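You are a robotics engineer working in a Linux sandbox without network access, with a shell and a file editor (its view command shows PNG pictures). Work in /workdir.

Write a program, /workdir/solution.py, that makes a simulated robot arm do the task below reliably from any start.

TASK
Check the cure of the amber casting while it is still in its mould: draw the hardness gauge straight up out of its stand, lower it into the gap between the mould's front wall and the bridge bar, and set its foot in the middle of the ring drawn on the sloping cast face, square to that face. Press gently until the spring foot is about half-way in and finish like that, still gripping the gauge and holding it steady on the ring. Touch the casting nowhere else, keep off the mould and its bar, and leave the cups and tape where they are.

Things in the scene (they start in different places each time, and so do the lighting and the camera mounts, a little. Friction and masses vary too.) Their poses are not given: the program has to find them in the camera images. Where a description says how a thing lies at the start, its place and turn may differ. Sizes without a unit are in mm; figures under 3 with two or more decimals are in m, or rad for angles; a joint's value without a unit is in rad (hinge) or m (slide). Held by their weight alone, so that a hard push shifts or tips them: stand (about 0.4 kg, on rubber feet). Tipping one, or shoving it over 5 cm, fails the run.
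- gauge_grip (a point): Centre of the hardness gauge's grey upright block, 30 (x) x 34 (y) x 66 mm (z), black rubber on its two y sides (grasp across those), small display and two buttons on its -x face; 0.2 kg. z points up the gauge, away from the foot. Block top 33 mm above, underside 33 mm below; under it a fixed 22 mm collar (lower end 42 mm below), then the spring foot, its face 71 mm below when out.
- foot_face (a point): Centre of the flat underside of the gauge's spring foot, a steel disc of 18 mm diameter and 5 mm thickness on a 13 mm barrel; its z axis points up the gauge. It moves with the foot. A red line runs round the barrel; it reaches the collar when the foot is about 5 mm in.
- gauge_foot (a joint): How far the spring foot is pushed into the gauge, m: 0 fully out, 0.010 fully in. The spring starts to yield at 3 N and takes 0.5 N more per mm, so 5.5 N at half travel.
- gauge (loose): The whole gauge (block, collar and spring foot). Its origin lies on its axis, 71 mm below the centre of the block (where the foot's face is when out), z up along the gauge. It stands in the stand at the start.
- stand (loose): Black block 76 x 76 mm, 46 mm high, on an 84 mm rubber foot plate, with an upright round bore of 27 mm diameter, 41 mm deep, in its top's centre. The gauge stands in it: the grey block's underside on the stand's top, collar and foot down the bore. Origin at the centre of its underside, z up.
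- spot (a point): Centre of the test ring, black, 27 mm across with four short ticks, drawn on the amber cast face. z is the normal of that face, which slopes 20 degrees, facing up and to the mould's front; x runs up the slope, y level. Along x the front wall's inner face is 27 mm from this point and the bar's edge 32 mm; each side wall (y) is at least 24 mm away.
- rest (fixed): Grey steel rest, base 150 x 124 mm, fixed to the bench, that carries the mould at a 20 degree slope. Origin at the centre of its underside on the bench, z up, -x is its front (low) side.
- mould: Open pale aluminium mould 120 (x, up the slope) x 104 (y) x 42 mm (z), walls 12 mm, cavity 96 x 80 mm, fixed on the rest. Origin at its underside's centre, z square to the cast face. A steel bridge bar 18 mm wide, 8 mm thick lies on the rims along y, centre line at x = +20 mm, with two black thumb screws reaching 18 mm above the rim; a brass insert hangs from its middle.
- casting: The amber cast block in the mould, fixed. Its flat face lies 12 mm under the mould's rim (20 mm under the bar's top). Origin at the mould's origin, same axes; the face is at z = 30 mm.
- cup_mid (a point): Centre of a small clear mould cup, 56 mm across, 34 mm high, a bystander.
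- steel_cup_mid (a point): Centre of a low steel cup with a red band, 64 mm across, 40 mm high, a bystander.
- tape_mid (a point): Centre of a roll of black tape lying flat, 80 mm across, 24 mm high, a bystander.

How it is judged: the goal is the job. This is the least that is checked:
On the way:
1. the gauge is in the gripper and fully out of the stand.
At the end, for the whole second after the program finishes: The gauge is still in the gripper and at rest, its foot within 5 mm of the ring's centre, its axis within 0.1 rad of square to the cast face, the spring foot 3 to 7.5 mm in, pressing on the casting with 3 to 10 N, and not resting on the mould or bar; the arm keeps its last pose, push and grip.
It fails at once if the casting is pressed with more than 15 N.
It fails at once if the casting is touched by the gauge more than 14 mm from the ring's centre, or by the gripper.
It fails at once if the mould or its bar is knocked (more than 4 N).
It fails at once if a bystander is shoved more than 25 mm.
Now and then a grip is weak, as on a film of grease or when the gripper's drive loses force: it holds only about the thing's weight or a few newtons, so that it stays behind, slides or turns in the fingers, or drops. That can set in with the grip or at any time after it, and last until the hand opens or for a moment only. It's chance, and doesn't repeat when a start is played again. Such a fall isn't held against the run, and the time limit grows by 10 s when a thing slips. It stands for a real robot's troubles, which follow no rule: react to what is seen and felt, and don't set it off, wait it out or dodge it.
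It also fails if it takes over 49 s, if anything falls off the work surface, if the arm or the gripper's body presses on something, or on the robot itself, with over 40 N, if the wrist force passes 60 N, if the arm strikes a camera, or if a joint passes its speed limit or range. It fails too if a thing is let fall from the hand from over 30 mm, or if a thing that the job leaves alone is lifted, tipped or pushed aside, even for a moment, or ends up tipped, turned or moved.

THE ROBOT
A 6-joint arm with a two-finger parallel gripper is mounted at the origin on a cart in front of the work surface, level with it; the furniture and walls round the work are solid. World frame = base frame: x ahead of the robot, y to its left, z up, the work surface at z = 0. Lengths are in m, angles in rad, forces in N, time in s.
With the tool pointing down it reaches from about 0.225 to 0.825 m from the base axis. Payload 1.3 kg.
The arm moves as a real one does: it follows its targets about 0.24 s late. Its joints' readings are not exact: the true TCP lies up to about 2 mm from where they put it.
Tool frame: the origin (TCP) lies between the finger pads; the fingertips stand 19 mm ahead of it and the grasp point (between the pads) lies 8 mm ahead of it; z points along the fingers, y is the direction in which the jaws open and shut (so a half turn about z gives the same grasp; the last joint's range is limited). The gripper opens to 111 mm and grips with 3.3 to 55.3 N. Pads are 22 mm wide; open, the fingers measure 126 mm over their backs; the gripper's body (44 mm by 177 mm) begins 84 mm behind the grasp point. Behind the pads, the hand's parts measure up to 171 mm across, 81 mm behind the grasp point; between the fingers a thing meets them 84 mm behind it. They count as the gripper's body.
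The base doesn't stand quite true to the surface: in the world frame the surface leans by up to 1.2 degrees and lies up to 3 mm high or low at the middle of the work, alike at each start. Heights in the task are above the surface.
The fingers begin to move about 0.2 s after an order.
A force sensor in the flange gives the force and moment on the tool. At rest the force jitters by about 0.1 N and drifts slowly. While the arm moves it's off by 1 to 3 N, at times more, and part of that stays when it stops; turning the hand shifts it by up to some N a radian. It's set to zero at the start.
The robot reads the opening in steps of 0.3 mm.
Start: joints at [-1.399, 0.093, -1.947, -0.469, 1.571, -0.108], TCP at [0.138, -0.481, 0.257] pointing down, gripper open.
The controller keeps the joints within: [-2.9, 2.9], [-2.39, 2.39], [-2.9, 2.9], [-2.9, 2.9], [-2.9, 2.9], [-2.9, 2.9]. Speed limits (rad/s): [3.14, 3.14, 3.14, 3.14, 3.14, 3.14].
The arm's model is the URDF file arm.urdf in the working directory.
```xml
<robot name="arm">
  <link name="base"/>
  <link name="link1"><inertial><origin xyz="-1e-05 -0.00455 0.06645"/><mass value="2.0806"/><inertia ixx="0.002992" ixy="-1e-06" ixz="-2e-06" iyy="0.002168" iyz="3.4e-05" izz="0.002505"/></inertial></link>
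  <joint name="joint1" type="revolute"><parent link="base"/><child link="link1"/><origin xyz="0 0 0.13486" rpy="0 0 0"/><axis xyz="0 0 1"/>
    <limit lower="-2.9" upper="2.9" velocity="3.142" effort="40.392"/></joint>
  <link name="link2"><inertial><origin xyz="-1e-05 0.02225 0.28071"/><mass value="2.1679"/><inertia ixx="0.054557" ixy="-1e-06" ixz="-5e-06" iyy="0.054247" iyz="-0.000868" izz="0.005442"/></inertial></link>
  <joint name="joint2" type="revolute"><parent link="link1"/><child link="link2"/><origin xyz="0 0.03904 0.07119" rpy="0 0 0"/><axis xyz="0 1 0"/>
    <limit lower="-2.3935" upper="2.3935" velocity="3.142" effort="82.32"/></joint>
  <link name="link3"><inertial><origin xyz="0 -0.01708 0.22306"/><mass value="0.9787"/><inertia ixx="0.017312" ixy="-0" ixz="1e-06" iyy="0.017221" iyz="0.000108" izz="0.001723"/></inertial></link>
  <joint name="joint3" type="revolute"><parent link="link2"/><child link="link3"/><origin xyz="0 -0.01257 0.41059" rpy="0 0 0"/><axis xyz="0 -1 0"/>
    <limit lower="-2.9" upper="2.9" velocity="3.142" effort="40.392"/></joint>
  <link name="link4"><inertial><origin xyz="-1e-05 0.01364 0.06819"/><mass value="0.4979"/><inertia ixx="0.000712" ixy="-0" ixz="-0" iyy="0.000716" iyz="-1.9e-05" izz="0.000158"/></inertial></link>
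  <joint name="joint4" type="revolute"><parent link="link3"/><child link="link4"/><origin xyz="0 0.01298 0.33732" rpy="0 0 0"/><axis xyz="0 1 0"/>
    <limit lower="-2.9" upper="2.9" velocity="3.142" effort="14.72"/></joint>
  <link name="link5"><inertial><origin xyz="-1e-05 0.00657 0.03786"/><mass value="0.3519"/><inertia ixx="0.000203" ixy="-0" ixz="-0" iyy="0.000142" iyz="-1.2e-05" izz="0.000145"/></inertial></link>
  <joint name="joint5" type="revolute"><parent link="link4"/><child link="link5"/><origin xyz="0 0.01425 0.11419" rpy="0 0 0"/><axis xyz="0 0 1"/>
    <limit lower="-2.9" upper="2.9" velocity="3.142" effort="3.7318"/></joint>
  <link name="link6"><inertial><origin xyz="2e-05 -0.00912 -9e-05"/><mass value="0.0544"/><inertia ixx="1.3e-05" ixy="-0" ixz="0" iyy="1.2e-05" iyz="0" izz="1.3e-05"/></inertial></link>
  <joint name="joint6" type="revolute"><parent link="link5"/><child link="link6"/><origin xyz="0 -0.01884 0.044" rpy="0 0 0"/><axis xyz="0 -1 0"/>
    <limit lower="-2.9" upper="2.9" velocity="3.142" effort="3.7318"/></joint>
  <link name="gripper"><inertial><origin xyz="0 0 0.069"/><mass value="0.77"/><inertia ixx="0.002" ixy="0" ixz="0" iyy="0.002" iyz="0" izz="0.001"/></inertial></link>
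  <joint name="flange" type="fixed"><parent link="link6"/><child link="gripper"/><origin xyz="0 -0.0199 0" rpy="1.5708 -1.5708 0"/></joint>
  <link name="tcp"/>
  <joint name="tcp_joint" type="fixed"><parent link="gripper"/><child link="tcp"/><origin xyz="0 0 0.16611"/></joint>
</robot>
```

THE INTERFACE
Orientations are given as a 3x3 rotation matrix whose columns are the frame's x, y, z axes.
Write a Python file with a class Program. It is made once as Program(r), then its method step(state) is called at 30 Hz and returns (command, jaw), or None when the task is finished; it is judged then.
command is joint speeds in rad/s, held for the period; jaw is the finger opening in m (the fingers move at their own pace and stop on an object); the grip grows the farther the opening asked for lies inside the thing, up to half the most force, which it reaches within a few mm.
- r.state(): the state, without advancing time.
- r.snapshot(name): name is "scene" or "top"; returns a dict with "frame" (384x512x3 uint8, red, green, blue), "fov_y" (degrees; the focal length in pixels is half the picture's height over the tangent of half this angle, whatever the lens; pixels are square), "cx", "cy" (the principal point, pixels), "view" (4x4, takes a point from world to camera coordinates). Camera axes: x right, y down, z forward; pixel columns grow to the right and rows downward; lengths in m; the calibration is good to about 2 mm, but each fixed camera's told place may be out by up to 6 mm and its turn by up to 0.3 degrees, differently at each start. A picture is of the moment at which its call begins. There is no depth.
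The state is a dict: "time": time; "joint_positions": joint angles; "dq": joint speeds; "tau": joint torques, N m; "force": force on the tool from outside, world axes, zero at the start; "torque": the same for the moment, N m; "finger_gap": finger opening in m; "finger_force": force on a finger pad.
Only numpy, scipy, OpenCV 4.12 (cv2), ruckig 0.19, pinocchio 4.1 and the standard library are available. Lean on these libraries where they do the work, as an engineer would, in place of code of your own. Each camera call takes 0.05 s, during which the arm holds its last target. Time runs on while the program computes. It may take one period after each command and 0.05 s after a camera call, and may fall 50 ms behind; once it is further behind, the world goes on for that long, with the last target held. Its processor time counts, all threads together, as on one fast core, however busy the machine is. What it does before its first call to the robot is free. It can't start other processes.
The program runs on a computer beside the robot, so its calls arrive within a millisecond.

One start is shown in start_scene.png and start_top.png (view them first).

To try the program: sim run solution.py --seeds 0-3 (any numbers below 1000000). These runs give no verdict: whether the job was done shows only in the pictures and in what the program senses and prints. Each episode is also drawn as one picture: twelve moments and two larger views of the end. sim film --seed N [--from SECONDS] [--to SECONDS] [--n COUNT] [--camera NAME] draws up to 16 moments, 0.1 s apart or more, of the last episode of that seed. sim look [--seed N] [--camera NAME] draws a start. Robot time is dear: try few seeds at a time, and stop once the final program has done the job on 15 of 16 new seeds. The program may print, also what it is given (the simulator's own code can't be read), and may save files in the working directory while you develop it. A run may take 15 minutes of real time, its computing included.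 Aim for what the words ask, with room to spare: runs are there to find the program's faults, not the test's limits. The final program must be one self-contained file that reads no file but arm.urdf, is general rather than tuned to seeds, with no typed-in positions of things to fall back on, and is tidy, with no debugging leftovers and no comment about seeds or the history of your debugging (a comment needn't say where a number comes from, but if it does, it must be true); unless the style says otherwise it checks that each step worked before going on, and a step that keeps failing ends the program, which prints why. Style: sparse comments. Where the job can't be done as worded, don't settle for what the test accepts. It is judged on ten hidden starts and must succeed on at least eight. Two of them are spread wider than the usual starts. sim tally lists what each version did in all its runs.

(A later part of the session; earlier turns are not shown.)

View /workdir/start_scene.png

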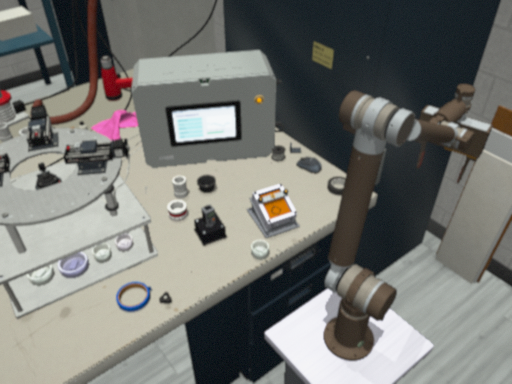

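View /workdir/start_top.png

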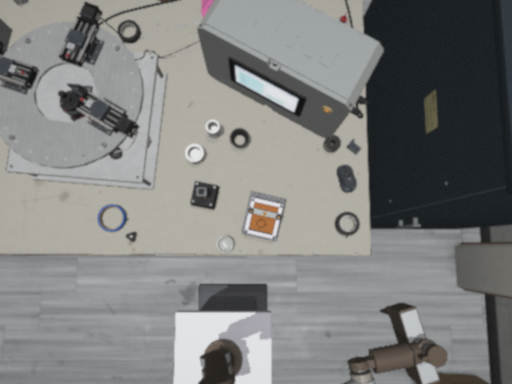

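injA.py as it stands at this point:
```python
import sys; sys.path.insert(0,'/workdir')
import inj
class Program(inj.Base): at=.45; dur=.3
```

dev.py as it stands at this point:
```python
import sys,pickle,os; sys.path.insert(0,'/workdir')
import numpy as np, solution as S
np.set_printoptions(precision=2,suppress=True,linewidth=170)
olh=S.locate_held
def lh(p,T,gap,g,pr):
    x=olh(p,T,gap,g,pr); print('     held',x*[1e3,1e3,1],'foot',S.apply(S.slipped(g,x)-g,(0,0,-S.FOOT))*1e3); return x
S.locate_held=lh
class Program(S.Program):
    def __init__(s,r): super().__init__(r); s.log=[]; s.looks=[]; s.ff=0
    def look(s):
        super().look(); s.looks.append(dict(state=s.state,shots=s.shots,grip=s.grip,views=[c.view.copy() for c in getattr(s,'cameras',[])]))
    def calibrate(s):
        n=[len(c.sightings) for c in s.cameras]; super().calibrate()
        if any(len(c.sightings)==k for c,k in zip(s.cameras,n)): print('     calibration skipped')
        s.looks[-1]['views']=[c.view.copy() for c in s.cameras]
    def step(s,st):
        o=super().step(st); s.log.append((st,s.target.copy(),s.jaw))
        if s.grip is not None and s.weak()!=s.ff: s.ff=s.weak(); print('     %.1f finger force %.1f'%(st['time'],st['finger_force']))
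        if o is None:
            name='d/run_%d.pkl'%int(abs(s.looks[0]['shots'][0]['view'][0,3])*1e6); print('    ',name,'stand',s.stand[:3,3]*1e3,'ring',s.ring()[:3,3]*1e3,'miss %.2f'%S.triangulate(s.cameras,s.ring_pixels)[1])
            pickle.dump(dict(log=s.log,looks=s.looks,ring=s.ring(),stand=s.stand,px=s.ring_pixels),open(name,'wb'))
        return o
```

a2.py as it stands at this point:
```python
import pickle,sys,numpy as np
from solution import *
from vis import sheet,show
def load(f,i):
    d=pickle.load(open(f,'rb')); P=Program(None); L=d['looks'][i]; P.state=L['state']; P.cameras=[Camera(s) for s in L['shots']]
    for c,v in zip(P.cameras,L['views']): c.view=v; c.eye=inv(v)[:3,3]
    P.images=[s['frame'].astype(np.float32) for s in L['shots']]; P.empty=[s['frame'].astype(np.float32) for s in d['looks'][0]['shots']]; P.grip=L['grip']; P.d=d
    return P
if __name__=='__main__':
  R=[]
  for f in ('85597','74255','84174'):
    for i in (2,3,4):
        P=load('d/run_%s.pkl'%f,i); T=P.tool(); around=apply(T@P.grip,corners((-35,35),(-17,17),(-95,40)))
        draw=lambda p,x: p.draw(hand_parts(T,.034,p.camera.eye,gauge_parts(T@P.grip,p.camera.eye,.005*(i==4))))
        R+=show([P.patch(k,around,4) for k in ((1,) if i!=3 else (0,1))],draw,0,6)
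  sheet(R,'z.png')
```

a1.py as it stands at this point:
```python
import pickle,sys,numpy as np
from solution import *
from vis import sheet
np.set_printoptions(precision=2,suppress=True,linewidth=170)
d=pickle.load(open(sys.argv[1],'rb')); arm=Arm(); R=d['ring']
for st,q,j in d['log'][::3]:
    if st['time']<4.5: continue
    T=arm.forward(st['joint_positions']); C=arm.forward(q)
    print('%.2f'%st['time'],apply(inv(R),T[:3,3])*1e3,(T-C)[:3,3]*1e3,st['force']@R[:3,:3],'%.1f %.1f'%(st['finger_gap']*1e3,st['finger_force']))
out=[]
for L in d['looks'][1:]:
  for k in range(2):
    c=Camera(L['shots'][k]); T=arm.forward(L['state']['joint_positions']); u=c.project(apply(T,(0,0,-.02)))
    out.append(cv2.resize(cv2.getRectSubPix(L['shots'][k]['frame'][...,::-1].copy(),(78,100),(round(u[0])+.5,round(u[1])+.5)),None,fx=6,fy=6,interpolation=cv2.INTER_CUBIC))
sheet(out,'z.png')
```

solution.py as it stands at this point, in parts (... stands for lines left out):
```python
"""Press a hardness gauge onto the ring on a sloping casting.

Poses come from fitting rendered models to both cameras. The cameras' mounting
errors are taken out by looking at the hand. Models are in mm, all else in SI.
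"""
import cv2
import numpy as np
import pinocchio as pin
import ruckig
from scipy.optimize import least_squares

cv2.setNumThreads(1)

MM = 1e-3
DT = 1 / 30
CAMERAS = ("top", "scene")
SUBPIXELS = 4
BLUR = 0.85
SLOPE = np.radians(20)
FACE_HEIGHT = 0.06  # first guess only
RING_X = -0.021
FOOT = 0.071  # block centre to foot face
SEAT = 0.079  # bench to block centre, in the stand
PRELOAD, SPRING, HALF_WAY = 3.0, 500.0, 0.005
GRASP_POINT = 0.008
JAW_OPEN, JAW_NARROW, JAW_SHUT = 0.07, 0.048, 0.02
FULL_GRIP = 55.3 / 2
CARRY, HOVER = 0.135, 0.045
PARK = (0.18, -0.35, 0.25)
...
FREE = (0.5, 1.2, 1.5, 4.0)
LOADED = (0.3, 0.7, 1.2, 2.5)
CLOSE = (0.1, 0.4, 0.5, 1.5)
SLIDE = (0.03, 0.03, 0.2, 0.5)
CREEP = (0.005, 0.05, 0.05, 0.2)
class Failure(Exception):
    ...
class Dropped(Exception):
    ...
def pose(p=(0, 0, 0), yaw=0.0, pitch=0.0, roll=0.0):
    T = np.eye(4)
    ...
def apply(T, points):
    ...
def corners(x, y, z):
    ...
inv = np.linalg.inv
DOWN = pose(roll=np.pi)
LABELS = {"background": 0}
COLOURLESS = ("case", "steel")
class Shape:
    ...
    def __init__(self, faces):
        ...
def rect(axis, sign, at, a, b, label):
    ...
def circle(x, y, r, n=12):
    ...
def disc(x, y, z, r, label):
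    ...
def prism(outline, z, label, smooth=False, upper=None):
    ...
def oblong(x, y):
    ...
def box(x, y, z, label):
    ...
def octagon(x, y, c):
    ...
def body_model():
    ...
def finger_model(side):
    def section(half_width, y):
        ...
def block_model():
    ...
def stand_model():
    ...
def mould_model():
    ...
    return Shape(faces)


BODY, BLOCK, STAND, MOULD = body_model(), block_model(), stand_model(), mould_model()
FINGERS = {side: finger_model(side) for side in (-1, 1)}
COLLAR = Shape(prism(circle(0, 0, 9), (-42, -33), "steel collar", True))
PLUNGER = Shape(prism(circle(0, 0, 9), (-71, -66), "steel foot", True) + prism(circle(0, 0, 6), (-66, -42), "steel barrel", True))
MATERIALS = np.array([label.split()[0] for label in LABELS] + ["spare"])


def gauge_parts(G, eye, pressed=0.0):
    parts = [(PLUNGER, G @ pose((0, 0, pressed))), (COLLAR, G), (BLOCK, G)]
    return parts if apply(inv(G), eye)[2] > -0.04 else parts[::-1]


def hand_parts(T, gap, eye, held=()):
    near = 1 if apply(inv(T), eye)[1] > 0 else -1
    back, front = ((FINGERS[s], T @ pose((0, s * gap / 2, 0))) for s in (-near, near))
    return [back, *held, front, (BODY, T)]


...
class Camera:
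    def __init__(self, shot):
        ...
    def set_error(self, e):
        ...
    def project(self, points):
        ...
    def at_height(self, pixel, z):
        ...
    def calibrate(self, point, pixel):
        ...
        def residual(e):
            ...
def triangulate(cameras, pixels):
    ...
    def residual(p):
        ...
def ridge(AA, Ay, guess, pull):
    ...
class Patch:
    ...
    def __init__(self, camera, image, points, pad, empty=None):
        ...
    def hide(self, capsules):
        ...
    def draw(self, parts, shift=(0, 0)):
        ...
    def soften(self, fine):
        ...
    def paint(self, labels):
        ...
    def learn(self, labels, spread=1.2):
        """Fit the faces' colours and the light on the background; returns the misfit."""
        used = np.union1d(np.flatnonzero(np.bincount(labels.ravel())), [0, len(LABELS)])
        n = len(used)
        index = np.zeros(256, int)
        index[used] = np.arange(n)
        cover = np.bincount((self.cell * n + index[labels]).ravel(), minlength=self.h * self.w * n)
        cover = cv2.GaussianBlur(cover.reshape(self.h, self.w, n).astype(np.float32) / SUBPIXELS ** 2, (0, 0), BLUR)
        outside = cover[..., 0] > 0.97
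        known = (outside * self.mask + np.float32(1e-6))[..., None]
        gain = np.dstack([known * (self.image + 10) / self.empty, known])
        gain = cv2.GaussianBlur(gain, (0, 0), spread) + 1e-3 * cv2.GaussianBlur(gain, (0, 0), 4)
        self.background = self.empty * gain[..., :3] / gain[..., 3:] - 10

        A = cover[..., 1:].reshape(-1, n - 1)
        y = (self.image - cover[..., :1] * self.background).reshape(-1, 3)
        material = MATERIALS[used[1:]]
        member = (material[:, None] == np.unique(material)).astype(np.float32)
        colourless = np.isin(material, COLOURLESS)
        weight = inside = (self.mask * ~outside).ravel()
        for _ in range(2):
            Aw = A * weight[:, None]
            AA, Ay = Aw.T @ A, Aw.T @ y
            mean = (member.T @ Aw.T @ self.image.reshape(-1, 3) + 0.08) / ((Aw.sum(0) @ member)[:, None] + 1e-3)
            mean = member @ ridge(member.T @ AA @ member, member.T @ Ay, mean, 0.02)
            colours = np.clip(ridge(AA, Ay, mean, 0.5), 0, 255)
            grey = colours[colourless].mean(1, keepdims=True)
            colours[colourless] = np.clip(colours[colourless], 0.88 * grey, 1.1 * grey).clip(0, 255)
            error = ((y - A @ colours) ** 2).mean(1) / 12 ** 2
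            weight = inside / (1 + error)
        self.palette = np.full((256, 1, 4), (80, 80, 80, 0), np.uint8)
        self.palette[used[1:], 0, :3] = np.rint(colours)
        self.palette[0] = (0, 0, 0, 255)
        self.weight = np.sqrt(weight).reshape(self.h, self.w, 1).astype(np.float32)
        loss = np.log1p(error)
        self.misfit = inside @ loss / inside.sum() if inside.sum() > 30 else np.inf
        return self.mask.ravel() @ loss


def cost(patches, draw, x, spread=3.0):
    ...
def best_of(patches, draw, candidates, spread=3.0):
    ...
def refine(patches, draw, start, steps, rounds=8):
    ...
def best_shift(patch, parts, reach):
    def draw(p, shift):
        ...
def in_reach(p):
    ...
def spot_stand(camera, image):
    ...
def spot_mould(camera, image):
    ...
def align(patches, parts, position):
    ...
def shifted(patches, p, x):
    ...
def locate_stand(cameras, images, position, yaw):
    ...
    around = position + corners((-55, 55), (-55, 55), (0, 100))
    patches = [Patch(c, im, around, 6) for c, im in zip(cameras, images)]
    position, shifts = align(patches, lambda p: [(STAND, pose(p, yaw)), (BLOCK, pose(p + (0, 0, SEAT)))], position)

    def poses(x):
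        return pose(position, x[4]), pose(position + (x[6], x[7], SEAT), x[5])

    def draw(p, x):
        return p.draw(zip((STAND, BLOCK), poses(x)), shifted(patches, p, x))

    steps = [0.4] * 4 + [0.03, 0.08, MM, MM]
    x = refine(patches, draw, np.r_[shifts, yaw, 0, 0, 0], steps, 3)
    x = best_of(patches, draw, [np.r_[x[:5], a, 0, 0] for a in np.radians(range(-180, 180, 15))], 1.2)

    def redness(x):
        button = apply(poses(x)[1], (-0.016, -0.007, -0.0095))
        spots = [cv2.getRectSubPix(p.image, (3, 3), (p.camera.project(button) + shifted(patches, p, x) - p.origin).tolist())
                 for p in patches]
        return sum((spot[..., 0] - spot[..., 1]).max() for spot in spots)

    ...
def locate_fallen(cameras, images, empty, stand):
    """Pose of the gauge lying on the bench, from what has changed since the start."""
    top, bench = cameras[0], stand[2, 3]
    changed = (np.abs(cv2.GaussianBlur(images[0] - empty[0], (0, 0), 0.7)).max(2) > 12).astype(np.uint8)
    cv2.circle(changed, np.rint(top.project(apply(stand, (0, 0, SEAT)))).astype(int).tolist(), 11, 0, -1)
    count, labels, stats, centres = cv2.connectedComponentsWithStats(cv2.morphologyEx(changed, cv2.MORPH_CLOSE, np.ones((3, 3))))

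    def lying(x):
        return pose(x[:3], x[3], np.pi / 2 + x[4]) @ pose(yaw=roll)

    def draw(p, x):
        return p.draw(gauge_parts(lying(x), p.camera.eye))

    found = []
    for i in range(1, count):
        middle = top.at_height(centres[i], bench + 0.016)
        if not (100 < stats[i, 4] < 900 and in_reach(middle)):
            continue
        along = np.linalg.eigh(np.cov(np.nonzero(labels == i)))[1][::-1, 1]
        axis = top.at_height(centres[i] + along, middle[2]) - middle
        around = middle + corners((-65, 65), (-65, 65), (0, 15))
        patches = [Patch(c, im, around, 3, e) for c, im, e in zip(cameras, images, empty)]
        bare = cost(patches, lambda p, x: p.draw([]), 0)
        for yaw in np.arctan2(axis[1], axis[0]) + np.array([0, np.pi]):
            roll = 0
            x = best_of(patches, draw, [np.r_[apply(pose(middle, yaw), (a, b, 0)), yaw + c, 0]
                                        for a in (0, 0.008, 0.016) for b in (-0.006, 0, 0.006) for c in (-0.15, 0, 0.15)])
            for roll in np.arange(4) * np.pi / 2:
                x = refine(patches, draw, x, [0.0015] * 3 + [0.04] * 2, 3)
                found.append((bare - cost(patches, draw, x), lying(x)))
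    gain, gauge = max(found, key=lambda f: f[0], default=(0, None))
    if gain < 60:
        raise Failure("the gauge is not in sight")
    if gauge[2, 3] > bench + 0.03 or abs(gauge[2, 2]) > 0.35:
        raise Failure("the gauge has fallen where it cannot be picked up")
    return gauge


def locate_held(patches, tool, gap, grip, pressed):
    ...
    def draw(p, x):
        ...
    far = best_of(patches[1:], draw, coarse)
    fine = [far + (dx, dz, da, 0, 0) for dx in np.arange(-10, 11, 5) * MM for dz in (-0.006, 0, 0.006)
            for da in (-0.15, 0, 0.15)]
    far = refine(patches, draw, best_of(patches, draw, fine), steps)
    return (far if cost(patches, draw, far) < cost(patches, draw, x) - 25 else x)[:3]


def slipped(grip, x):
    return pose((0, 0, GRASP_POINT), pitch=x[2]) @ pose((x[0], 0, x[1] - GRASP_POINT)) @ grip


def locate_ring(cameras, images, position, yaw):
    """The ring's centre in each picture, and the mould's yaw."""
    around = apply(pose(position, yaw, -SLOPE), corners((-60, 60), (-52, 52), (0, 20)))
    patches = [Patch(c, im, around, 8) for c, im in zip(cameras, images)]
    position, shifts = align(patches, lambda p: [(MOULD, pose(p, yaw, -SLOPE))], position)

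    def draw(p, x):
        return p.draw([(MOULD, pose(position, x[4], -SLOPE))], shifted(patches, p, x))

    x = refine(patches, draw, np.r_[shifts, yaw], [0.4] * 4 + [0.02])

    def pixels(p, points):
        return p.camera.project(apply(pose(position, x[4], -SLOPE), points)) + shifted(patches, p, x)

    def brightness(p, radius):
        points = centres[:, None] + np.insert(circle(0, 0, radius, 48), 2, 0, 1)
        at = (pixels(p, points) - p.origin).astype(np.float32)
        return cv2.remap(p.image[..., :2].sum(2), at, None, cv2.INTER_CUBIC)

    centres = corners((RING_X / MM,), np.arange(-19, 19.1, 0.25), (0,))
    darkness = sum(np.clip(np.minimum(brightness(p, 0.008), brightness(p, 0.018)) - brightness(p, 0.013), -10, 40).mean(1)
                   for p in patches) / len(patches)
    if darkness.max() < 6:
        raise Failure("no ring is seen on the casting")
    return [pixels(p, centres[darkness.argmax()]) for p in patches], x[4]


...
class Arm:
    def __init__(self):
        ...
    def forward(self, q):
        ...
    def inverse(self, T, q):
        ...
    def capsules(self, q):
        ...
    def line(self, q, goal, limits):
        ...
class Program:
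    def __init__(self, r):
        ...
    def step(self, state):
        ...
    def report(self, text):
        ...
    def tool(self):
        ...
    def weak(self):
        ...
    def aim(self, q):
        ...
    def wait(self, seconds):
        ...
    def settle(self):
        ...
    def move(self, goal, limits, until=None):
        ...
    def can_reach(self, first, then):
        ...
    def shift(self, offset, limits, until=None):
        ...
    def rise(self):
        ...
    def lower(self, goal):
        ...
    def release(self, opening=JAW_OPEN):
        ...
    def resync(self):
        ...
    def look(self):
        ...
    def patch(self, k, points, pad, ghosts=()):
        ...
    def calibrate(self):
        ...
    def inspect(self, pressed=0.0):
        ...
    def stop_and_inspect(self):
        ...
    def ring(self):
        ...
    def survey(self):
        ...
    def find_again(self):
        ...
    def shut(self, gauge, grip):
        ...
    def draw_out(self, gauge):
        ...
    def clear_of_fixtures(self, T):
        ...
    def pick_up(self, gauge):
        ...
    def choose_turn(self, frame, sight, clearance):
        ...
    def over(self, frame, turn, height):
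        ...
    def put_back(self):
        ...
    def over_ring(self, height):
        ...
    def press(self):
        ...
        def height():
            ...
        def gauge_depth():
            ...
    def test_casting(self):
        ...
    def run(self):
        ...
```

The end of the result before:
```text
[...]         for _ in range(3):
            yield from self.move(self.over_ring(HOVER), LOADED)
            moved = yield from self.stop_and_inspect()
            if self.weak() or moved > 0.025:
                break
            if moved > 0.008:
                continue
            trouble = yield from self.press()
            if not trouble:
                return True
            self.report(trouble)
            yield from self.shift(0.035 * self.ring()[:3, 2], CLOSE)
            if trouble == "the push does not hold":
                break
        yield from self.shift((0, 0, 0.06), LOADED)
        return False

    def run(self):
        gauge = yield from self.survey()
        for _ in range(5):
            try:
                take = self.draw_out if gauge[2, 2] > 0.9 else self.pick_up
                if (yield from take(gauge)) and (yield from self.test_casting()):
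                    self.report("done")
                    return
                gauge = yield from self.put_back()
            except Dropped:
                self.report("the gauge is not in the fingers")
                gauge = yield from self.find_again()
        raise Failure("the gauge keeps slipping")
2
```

```bash
cd /workdir; python3 - <<'E'
s=open('solution.py').read()
def sub(a,b):
    global s
    assert a in s,a
    s=s.replace(a,b)
sub("import cv2\n","from functools import partial\n\nimport cv2\n")
sub('''    def lying(x):''','''    def lying(x, roll):''')
sub('''    def draw(p, x):
        return p.draw(gauge_parts(lying(x), p.camera.eye))''','''    def draw(p, x, roll=0.0):
        return p.draw(gauge_parts(lying(x, roll), p.camera.eye))''')
sub("            roll = 0\n","")
sub('''                x = refine(patches, draw, x, [0.0015] * 3 + [0.04] * 2, 3)
                found.append((bare - cost(patches, draw, x), lying(x)))''','''                rolled = partial(draw, roll=roll)
                x = refine(patches, rolled, x, [0.0015] * 3 + [0.04] * 2, 3)
                found.append((bare - cost(patches, rolled, x), lying(x, roll)))''')
sub('''    count, labels, stats, centres = cv2.connectedComponentsWithStats(cv2.morphologyEx(changed, cv2.MORPH_CLOSE, np.ones((3, 3))))''',
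'''    changed = cv2.morphologyEx(changed, cv2.MORPH_CLOSE, np.ones((3, 3)))
    count, labels, stats, centres = cv2.connectedComponentsWithStats(changed)''')
sub('''        spots = [cv2.getRectSubPix(p.image, (3, 3), (p.camera.project(button) + shifted(patches, p, x) - p.origin).tolist())
                 for p in patches]
''','''        pixels = [p.camera.project(button) + shifted(patches, p, x) - p.origin for p in patches]
        spots = [cv2.getRectSubPix(p.image, (3, 3), at.tolist()) for p, at in zip(patches, pixels)]
''')
sub('''MATERIALS = np.array([label.split()[0] for label in LABELS] + ["spare"])''','''# the spare entry keeps the colour fit well formed when no face is in view
MATERIALS = np.array([label.split()[0] for label in LABELS] + ["spare"])''')
sub("background; returns the misfit.","background; returns the patch's total cost.")
sub("def hand_parts(T, gap, eye, held=()):","def hand_parts(T, gap, eye, held):")
sub("        for p in patches) / len(patches)" if False else "def slipped(grip, x):\n","def slipped(grip, x):\n")
open('solution.py','w').write(s)
E
sim run injA.py --seeds 9-9; sim run solution.py --seeds 100-107
```

```text
seed 9: ran (35.87 s, 4.0 s of it while the program computed)
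  peaks (forces smoothed over 0.04 s; joint_speed as a share of its limit): {'wrist_N': 4.18, 'joint_speed': 0.41}
  printed:
         held [-1.65 -0.45  0.02] foot [-0.16  0.   -0.43]
         12.3 finger force 0.0
     12.8 s  the gauge is not in the fingers
         fallen [ 416.73 -137.73    7.19] [-0.36 -0.93  0.12] [-0.93  0.36  0.  ]
         22.9 finger force 27.0
         held [ 2.49 -2.8   0.13] foot [ 8.92  0.   -9.35]
     27.0 s  the gauge has slid -3 mm and turned 0.13 rad in the fingers
         held [ 0.36  0.54 -0.01] foot [-0.12  0.    1.09]
         held [ 0.04  0.67 -0.  ] foot [-0.06  0.    0.78]
     34.6 s  5.4 N, foot 4.8 mm in, 0.7 mm off centre, 0.00 rad off square
     34.6 s  done
         d/run_79853.pkl stand [529.17  89.13  -4.95] ring [ 517.63 -154.68   58.78] miss 0.17
seed 9 drawn, picture: /workdir/pics/film_26_9.png
1 run
seed 100: ran (22.32 s, 2.42 s of it while the program computed)
  peaks (forces smoothed over 0.04 s; joint_speed as a share of its limit): {'wrist_N': 3.77, 'joint_speed': 0.44}
  printed:
     21.0 s  5.6 N, foot 5.0 mm in, 0.4 mm off centre, 0.00 rad off square
     21.0 s  done
seed 101: ran (23.12 s, 2.58 s of it while the program computed)
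  peaks (forces smoothed over 0.04 s; joint_speed as a share of its limit): {'wrist_N': 4.22, 'joint_speed': 0.49}
  printed:
     21.8 s  5.7 N, foot 5.0 mm in, 1.3 mm off centre, 0.01 rad off square
     21.8 s  done
seed 102: ran (21.37 s, 2.38 s of it while the program computed)
  peaks (forces smoothed over 0.04 s; joint_speed as a share of its limit): {'wrist_N': 3.64, 'joint_speed': 0.47}
  printed:
     20.1 s  5.6 N, foot 4.9 mm in, 0.8 mm off centre, 0.00 rad off square
     20.1 s  done
seed 103: ran (21.92 s, 2.46 s of it while the program computed)
  peaks (forces smoothed over 0.04 s; joint_speed as a share of its limit): {'wrist_N': 3.47, 'joint_speed': 0.43}
  printed:
     20.6 s  5.3 N, foot 4.8 mm in, 0.0 mm off centre, 0.00 rad off square
     20.6 s  done
seed 104: ran (21.9 s, 2.5 s of it while the program computed)
  peaks (forces smoothed over 0.04 s; joint_speed as a share of its limit): {'wrist_N': 3.98, 'joint_speed': 0.44}
  printed:
     20.6 s  5.6 N, foot 4.9 mm in, 0.8 mm off centre, 0.00 rad off square
     20.6 s  done
seed 105: ran (21.61 s, 2.61 s of it while the program computed)
  peaks (forces smoothed over 0.04 s; joint_speed as a share of its limit): {'wrist_N': 3.68, 'joint_speed': 0.41}
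  printed:
     20.3 s  5.4 N, foot 4.8 mm in, 0.8 mm off centre, 0.00 rad off square
     20.3 s  done
seed 106: ran (21.68 s, 2.62 s of it while the program computed)
  peaks (forces smoothed over 0.04 s; joint_speed as a share of its limit): {'wrist_N': 4.05, 'joint_speed': 0.39}
  printed:
     20.4 s  5.7 N, foot 5.1 mm in, 1.0 mm off centre, 0.00 rad off square
     20.4 s  done
seed 107: ran (21.42 s, 2.45 s of it while the program computed)
  peaks (forces smoothed over 0.04 s; joint_speed as a share of its limit): {'wrist_N': 3.52, 'joint_speed': 0.4}
  printed:
     20.1 s  5.9 N, foot 5.3 mm in, 0.4 mm off centre, 0.01 rad off square
     20.1 s  done
seed 100 drawn, picture: /workdir/pics/film_34_100.png
seed 101 drawn, picture: /workdir/pics/film_34_101.png
seed 102 drawn, picture: /workdir/pics/film_34_102.png
seed 103 drawn, picture: /workdir/pics/film_34_103.png
seed 104 drawn, picture: /workdir/pics/film_34_104.png
seed 105 drawn, picture: /workdir/pics/film_34_105.png
seed 106 drawn, picture: /workdir/pics/film_34_106.png
seed 107 drawn, picture: /workdir/pics/film_34_107.png
8 run
```

```bash
cd /workdir; sim run solution.py --seeds 108-115 | grep -v drawn; cat > ends.py <<'E'
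import cv2,glob,numpy as np
T=[]
for s in range(100,116):
    im=cv2.imread(sorted(glob.glob('pics/film_*_%d.png'%s))[-1]); pair=[]
    for x0 in(0,600):
        v=im[675:,x0:x0+600]; m=cv2.inRange(cv2.cvtColor(v,cv2.COLOR_BGR2HSV),(7,150,110),(22,255,255)); m[:(170 if x0==0 else 150)]=0; m[310:]=0; m[:,:230]=0; m[:,430:]=0
        y,x=np.nonzero(m); x,y=int(np.median(x)),int(np.median(y))+(6 if x0==0 else -4)
        pair.append(cv2.resize(v[y-23:y+23,x-23:x+23],None,fx=5,fy=5,interpolation=cv2.INTER_CUBIC))
    t=np.hstack(pair); cv2.putText(t,str(s),(3,18),0,.6,(0,255,0),2); T.append(t)
cv2.imwrite('z.png',np.vstack([np.hstack(T[i:i+4]) for i in range(0,16,4)]))
E
python3 ends.py
```

View /workdir/z.png

```text
seed 108: ran (22.32 s, 2.23 s of it while the program computed)
  peaks (forces smoothed over 0.04 s; joint_speed as a share of its limit): {'wrist_N': 4.28, 'joint_speed': 0.39}
  printed:
     21.0 s  5.3 N, foot 4.7 mm in, 0.4 mm off centre, 0.00 rad off square
     21.0 s  done
seed 109: ran (22.51 s, 2.54 s of it while the program computed)
  peaks (forces smoothed over 0.04 s; joint_speed as a share of its limit): {'wrist_N': 4.37, 'joint_speed': 0.49}
  printed:
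     21.2 s  5.7 N, foot 5.0 mm in, 0.7 mm off centre, 0.00 rad off square
     21.2 s  done
seed 110: ran (22.51 s, 2.58 s of it while the program computed)
  peaks (forces smoothed over 0.04 s; joint_speed as a share of its limit): {'wrist_N': 4.2, 'joint_speed': 0.46}
  printed:
     21.2 s  4.6 N, foot 4.7 mm in, 0.4 mm off centre, 0.01 rad off square
     21.2 s  done
seed 111: ran (22.62 s, 2.62 s of it while the program computed)
  peaks (forces smoothed over 0.04 s; joint_speed as a share of its limit): {'wrist_N': 3.47, 'joint_speed': 0.49}
  printed:
     21.3 s  5.7 N, foot 5.1 mm in, 0.3 mm off centre, 0.00 rad off square
     21.3 s  done
seed 112: ran (21.29 s, 2.46 s of it while the program computed)
  peaks (forces smoothed over 0.04 s; joint_speed as a share of its limit): {'wrist_N': 3.88, 'joint_speed': 0.44}
  printed:
     20.0 s  5.6 N, foot 4.9 mm in, 0.9 mm off centre, 0.00 rad off square
     20.0 s  done
seed 113: ran (22.85 s, 2.72 s of it while the program computed)
  peaks (forces smoothed over 0.04 s; joint_speed as a share of its limit): {'wrist_N': 4.03, 'joint_speed': 0.51}
  printed:
     21.6 s  5.4 N, foot 4.8 mm in, 0.7 mm off centre, 0.00 rad off square
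     21.6 s  done
seed 114: ran (36.45 s, 3.68 s of it while the program computed)
  peaks (forces smoothed over 0.04 s; joint_speed as a share of its limit): {'wrist_N': 3.65, 'joint_speed': 0.43}
  printed:
     11.2 s  the gauge has slid 12 mm and turned -0.01 rad in the fingers
     11.8 s  returning the gauge to its stand
     13.7 s  the gauge has slid -12 mm and turned 0.01 rad in the fingers
     35.1 s  5.5 N, foot 4.9 mm in, 0.2 mm off centre, 0.00 rad off square
     35.1 s  done
seed 115: ran (21.9 s, 2.43 s of it while the program computed)
  peaks (forces smoothed over 0.04 s; joint_speed as a share of its limit): {'wrist_N': 3.66, 'joint_speed': 0.42}
  printed:
     20.6 s  5.8 N, foot 5.3 mm in, 0.3 mm off centre, 0.00 rad off square
     20.6 s  done
8 run
```

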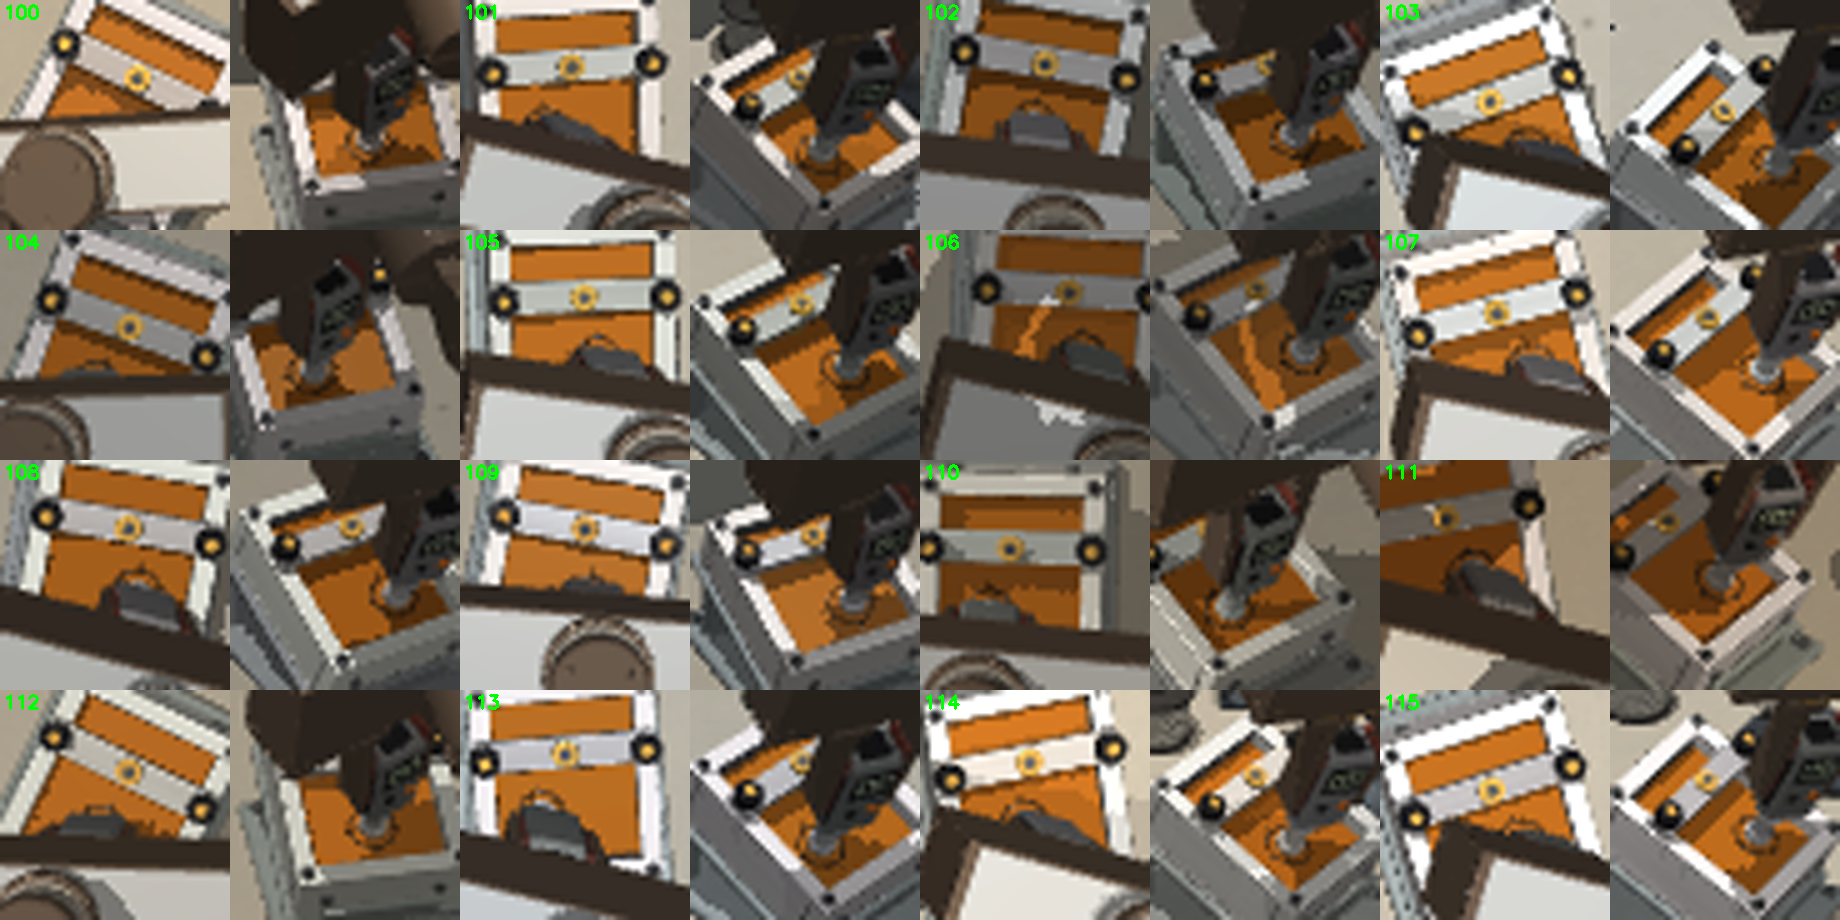

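```bash
cd /workdir; cp solution.py v1.py; sim run dev.py --seeds 110-110; sim run dev.py --seeds 114-114
```

```text
seed 110: ran (21.03 s, 2.27 s of it while the program computed)
  peaks (forces smoothed over 0.04 s; joint_speed as a share of its limit): {'wrist_N': 4.2, 'joint_speed': 0.46}
  printed:
         held [0.92 3.09 0.04] foot [3.88 0.   2.99]
         held [ 0.73  1.13 -0.  ] foot [0.71 0.   1.13]
         held [0.86 0.58 0.  ] foot [0.92 0.   0.58]
     19.7 s  5.3 N, foot 4.6 mm in, 1.0 mm off centre, 0.00 rad off square
     19.7 s  done
         d/run_113103.pkl stand [445.02  81.16  -2.2 ] ring [568.89 -62.86  61.6 ] miss 0.03
seed 110 drawn, picture: /workdir/pics/film_43_110.png
1 run
seed 114: ran (36.45 s, 3.68 s of it while the program computed)
  peaks (forces smoothed over 0.04 s; joint_speed as a share of its limit): {'wrist_N': 4.13, 'joint_speed': 0.43}
  printed:
         held [14.91  9.75 -0.  ] foot [14.66  0.    9.79]
     11.2 s  the gauge has slid 10 mm and turned -0.00 rad in the fingers
     11.8 s  returning the gauge to its stand
         held [-16.18 -10.52   0.  ] foot [-15.9    0.   -10.52]
     13.6 s  the gauge has slid -11 mm and turned 0.00 rad in the fingers
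         held [ 0.1  -0.98  0.01] foot [ 0.88  0.   -0.99]
         held [ 0.2   0.13 -0.  ] foot [0.16 0.   0.13]
         held [0.25 0.76 0.  ] foot [0.37 0.   0.76]
     35.1 s  5.4 N, foot 4.9 mm in, 0.4 mm off centre, 0.00 rad off square
     35.1 s  done
         d/run_99096.pkl stand [526.06 143.18  -5.46] ring [ 512.93 -299.84   61.13] miss 0.13
seed 114 drawn, picture: /workdir/pics/film_44_114.png
1 run
```

```bash
cd /workdir; cat > a8.py <<'E'
from a2 import *
np.set_printoptions(precision=3,suppress=True,linewidth=190)
R=[]
for f,i in (('run_99096',2),('run_99096',3),('run_113103',2)):
    P=load('d/%s.pkl'%f,i); T=P.tool(); g=P.d['looks'][2]['grip']; gh=(*apply(P.d['stand'],[(0,0,SEAT-.025),(0,0,SEAT+.022)]),.023)
    around=apply(T@g,corners((-35,35),(-25,25),(-110,55))); ps=[P.patch(k,around,4,[gh]) for k in(0,1)]
    draw=lambda p,x: p.draw(hand_parts(T,.034,p.camera.eye,gauge_parts(T@slipped(g,x),p.camera.eye,0)))
    x=locate_held(ps,T,.034,g,0); print(x,[(cost([p],draw,x),cost([p],draw,np.zeros(3))) for p in ps])
    a,b=[show(ps[1:],draw,y,6)[0] for y in (np.zeros(3),x)]; h=a.shape[0]//3
    R.append(np.hstack([a[:h],a[h:2*h],a[2*h:],b[h:2*h],b[2*h:]]))
sheet(R,'z.png',1700)
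E
python3 a8.py; python3 a1.py d/run_113103.pkl | awk '$1>14.5'; python3 a8.py >/dev/null
```

View /workdir/z.png

```text
[ 0.017  0.011 -0.007] [(np.float64(125.56188962019189), np.float64(125.56188962019189)), (np.float64(558.4294818874928), np.float64(608.8581513011288))]
[-0.001 -0.001  0.005] [(np.float64(199.01910863660987), np.float64(199.0267638087142)), (np.float64(461.41736285516265), np.float64(458.6048565397766))]
[0.001 0.003 0.042] [(np.float64(278.4008151260583), np.float64(278.4008151260583)), (np.float64(566.944147102224), np.float64(533.8961945703874))]
14.51 [ -0.8    0.09 119.29] [-6.11 -0.11 16.59] [ 0.12  4.01 -1.12] 33.9 27.4
14.61 [ -0.97   0.29 113.6 ] [-7.63  0.19 19.97] [ 0.13  4.04 -1.46] 33.9 27.4
14.71 [ -1.59   0.43 105.58] [-7.69  0.39 18.14] [-0.27  4.64 -1.37] 33.9 27.4
14.81 [-2.56  0.59 97.03] [-6.52  0.58 12.02] [-0.74  4.25 -2.31] 33.9 27.4
14.91 [-3.5   0.65 90.08] [-5.09  0.64  5.35] [-1.11  3.88 -1.99] 33.9 27.4
15.01 [-3.45  0.61 85.98] [-3.64  0.6   1.51] [-1.06  4.49 -2.14] 33.9 27.4
15.11 [-1.95  0.29 84.65] [-1.78  0.28  0.77] [-0.64  4.19 -1.66] 33.9 27.4
15.21 [-1.31  0.13 83.92] [-0.93  0.12  0.31] [-0.4   4.31 -1.77] 33.9 27.4
15.31 [-0.91  0.05 83.64] [-0.46  0.03  0.18] [-0.86  4.12 -1.33] 33.9 27.4
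15.41 [-0.73 -0.   83.49] [-0.23 -0.02  0.1 ] [-0.57  4.09 -1.7 ] 33.9 27.4
15.51 [-0.63 -0.03 83.41] [-0.12 -0.04  0.06] [-0.49  4.09 -1.4 ] 33.9 27.4
15.61 [-0.59 -0.05 83.37] [-0.06 -0.06  0.04] [-0.46  4.2  -1.61] 33.9 27.4
15.71 [-0.57 -0.06 83.34] [-0.04 -0.07  0.02] [-0.18  4.07 -1.71] 33.9 27.4
15.81 [-0.56 -0.06 83.33] [-0.05 -0.08  0.07] [-0.41  4.13 -1.8 ] 33.9 27.4
15.91 [-0.56 -0.07 83.31] [-0.16 -0.08  0.41] [-0.56  4.39 -1.86] 33.9 27.4
16.01 [-0.54 -0.07 83.22] [-0.29 -0.08  0.8 ] [-0.52  4.21 -1.72] 33.9 27.4
16.11 [-0.55 -0.11 82.96] [-0.38 -0.12  1.03] [-0.36  4.37 -1.84] 33.9 27.4
16.21 [-0.56 -0.13 82.58] [-0.43 -0.15  1.13] [-0.03  4.21 -1.75] 33.9 27.4
16.31 [-0.57 -0.18 82.14] [-0.46 -0.19  1.18] [-0.37  4.25 -1.66] 33.9 27.4
16.41 [-0.57 -0.22 81.67] [-0.46 -0.24  1.21] [-0.16  4.4  -1.66] 33.9 27.4
16.51 [-0.58 -0.27 81.18] [-0.48 -0.28  1.22] [-0.09  4.29 -1.67] 33.9 27.4
16.61 [-0.57 -0.29 80.69] [-0.48 -0.3   1.22] [-0.33  3.69 -1.64] 33.9 27.4
16.71 [-0.54  0.08 80.18] [-0.44  0.06  1.23] [ 0.04  4.43 -1.38] 33.9 27.4
16.81 [-0.53  0.11 79.68] [-0.43  0.1   1.23] [ 0.08  4.55 -1.63] 33.9 27.4
16.91 [-0.52  0.09 79.18] [-0.43  0.08  1.24] [-0.42  4.08 -1.6 ] 33.9 27.4
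17.01 [-0.53  0.05 78.69] [-0.44  0.04  1.24] [-0.42  4.43 -1.45] 33.9 27.4
17.11 [-0.53  0.02 78.19] [-0.44  0.    1.24] [-0.22  4.09 -1.48] 33.9 27.4
17.21 [-0.53 -0.03 77.69] [-0.44 -0.04  1.24] [-0.38  3.86 -1.85] 33.9 27.4
17.31 [-0.54 -0.07 77.19] [-0.45 -0.09  1.24] [-0.32  3.81 -1.77] 33.9 27.4
17.41 [-0.54 -0.11 76.69] [-0.45 -0.12  1.24] [-0.43  3.62 -1.66] 33.9 27.4
17.51 [-0.55 -0.18 76.2 ] [-0.46 -0.19  1.25] [-0.4   4.25 -1.02] 33.9 27.4
17.61 [-0.26 -0.26 76.16] [-0.29 -0.28  1.62] [-1.02  4.51  0.45] 33.9 27.4
17.71 [ 0.2  -0.4  76.01] [ 0.14 -0.41  1.78] [-0.88  4.27  1.71] 33.9 27.4
17.81 [ 0.21 -0.43 75.58] [ 0.14 -0.44  1.8 ] [-1.16  4.39  1.76] 33.9 27.4
17.91 [ 0.21 -0.37 75.19] [ 0.1  -0.38  1.91] [-1.22  4.14  2.11] 33.9 27.4
18.01 [ 0.18 -0.36 74.73] [ 0.07 -0.38  1.94] [-1.08  4.17  2.2 ] 33.9 27.4
18.11 [ 0.16 -0.37 74.24] [ 0.04 -0.38  1.94] [-0.91  4.1   2.56] 33.9 27.4
18.21 [ 0.13 -0.38 73.74] [ 0.02 -0.39  1.93] [-0.52  3.78  2.78] 33.9 27.4
18.31 [ 0.1  -0.39 73.23] [-0.  -0.4  1.9] [-0.6   3.73  3.37] 33.9 27.4
18.41 [ 0.09 -0.39 72.73] [ 0.06 -0.41  1.67] [-0.38  3.52  3.77] 33.9 27.4
18.51 [ 0.06 -0.4  72.25] [ 0.19 -0.41  1.23] [-0.42  3.66  3.64] 33.9 27.4
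18.61 [ 0.04 -0.4  71.92] [ 0.29 -0.42  0.92] [-0.    4.1   3.77] 33.9 27.4
18.71 [ 0.01 -0.41 71.72] [ 0.33 -0.43  0.72] [-0.03  3.86  3.68] 33.9 27.4
18.81 [ 0.   -0.42 71.61] [ 0.36 -0.43  0.62] [0.24 3.56 3.62] 33.9 27.4
18.91 [-0.01 -0.42 71.55] [ 0.37 -0.43  0.55] [0.25 3.45 3.65] 33.9 27.4
19.01 [-0.02 -0.42 71.51] [ 0.38 -0.44  0.51] [0.08 3.34 3.78] 33.9 27.4
19.11 [-0.02 -0.43 71.48] [ 0.38 -0.44  0.48] [0.26 3.77 3.46] 33.9 27.4
19.21 [-0.02 -0.42 71.46] [ 0.39 -0.44  0.46] [0.28 3.51 3.49] 33.9 27.4
19.47 [-0.02 -0.43 71.44] [ 0.39 -0.44  0.44] [-0.1   3.54  3.71] 33.9 27.4
19.57 [-0.02 -0.43 71.44] [ 0.4  -0.44  0.44] [0.21 3.4  3.65] 33.9 27.4
19.67 [-0.02 -0.42 71.43] [ 0.4  -0.44  0.44] [0.19 3.3  3.67] 33.9 27.4
```

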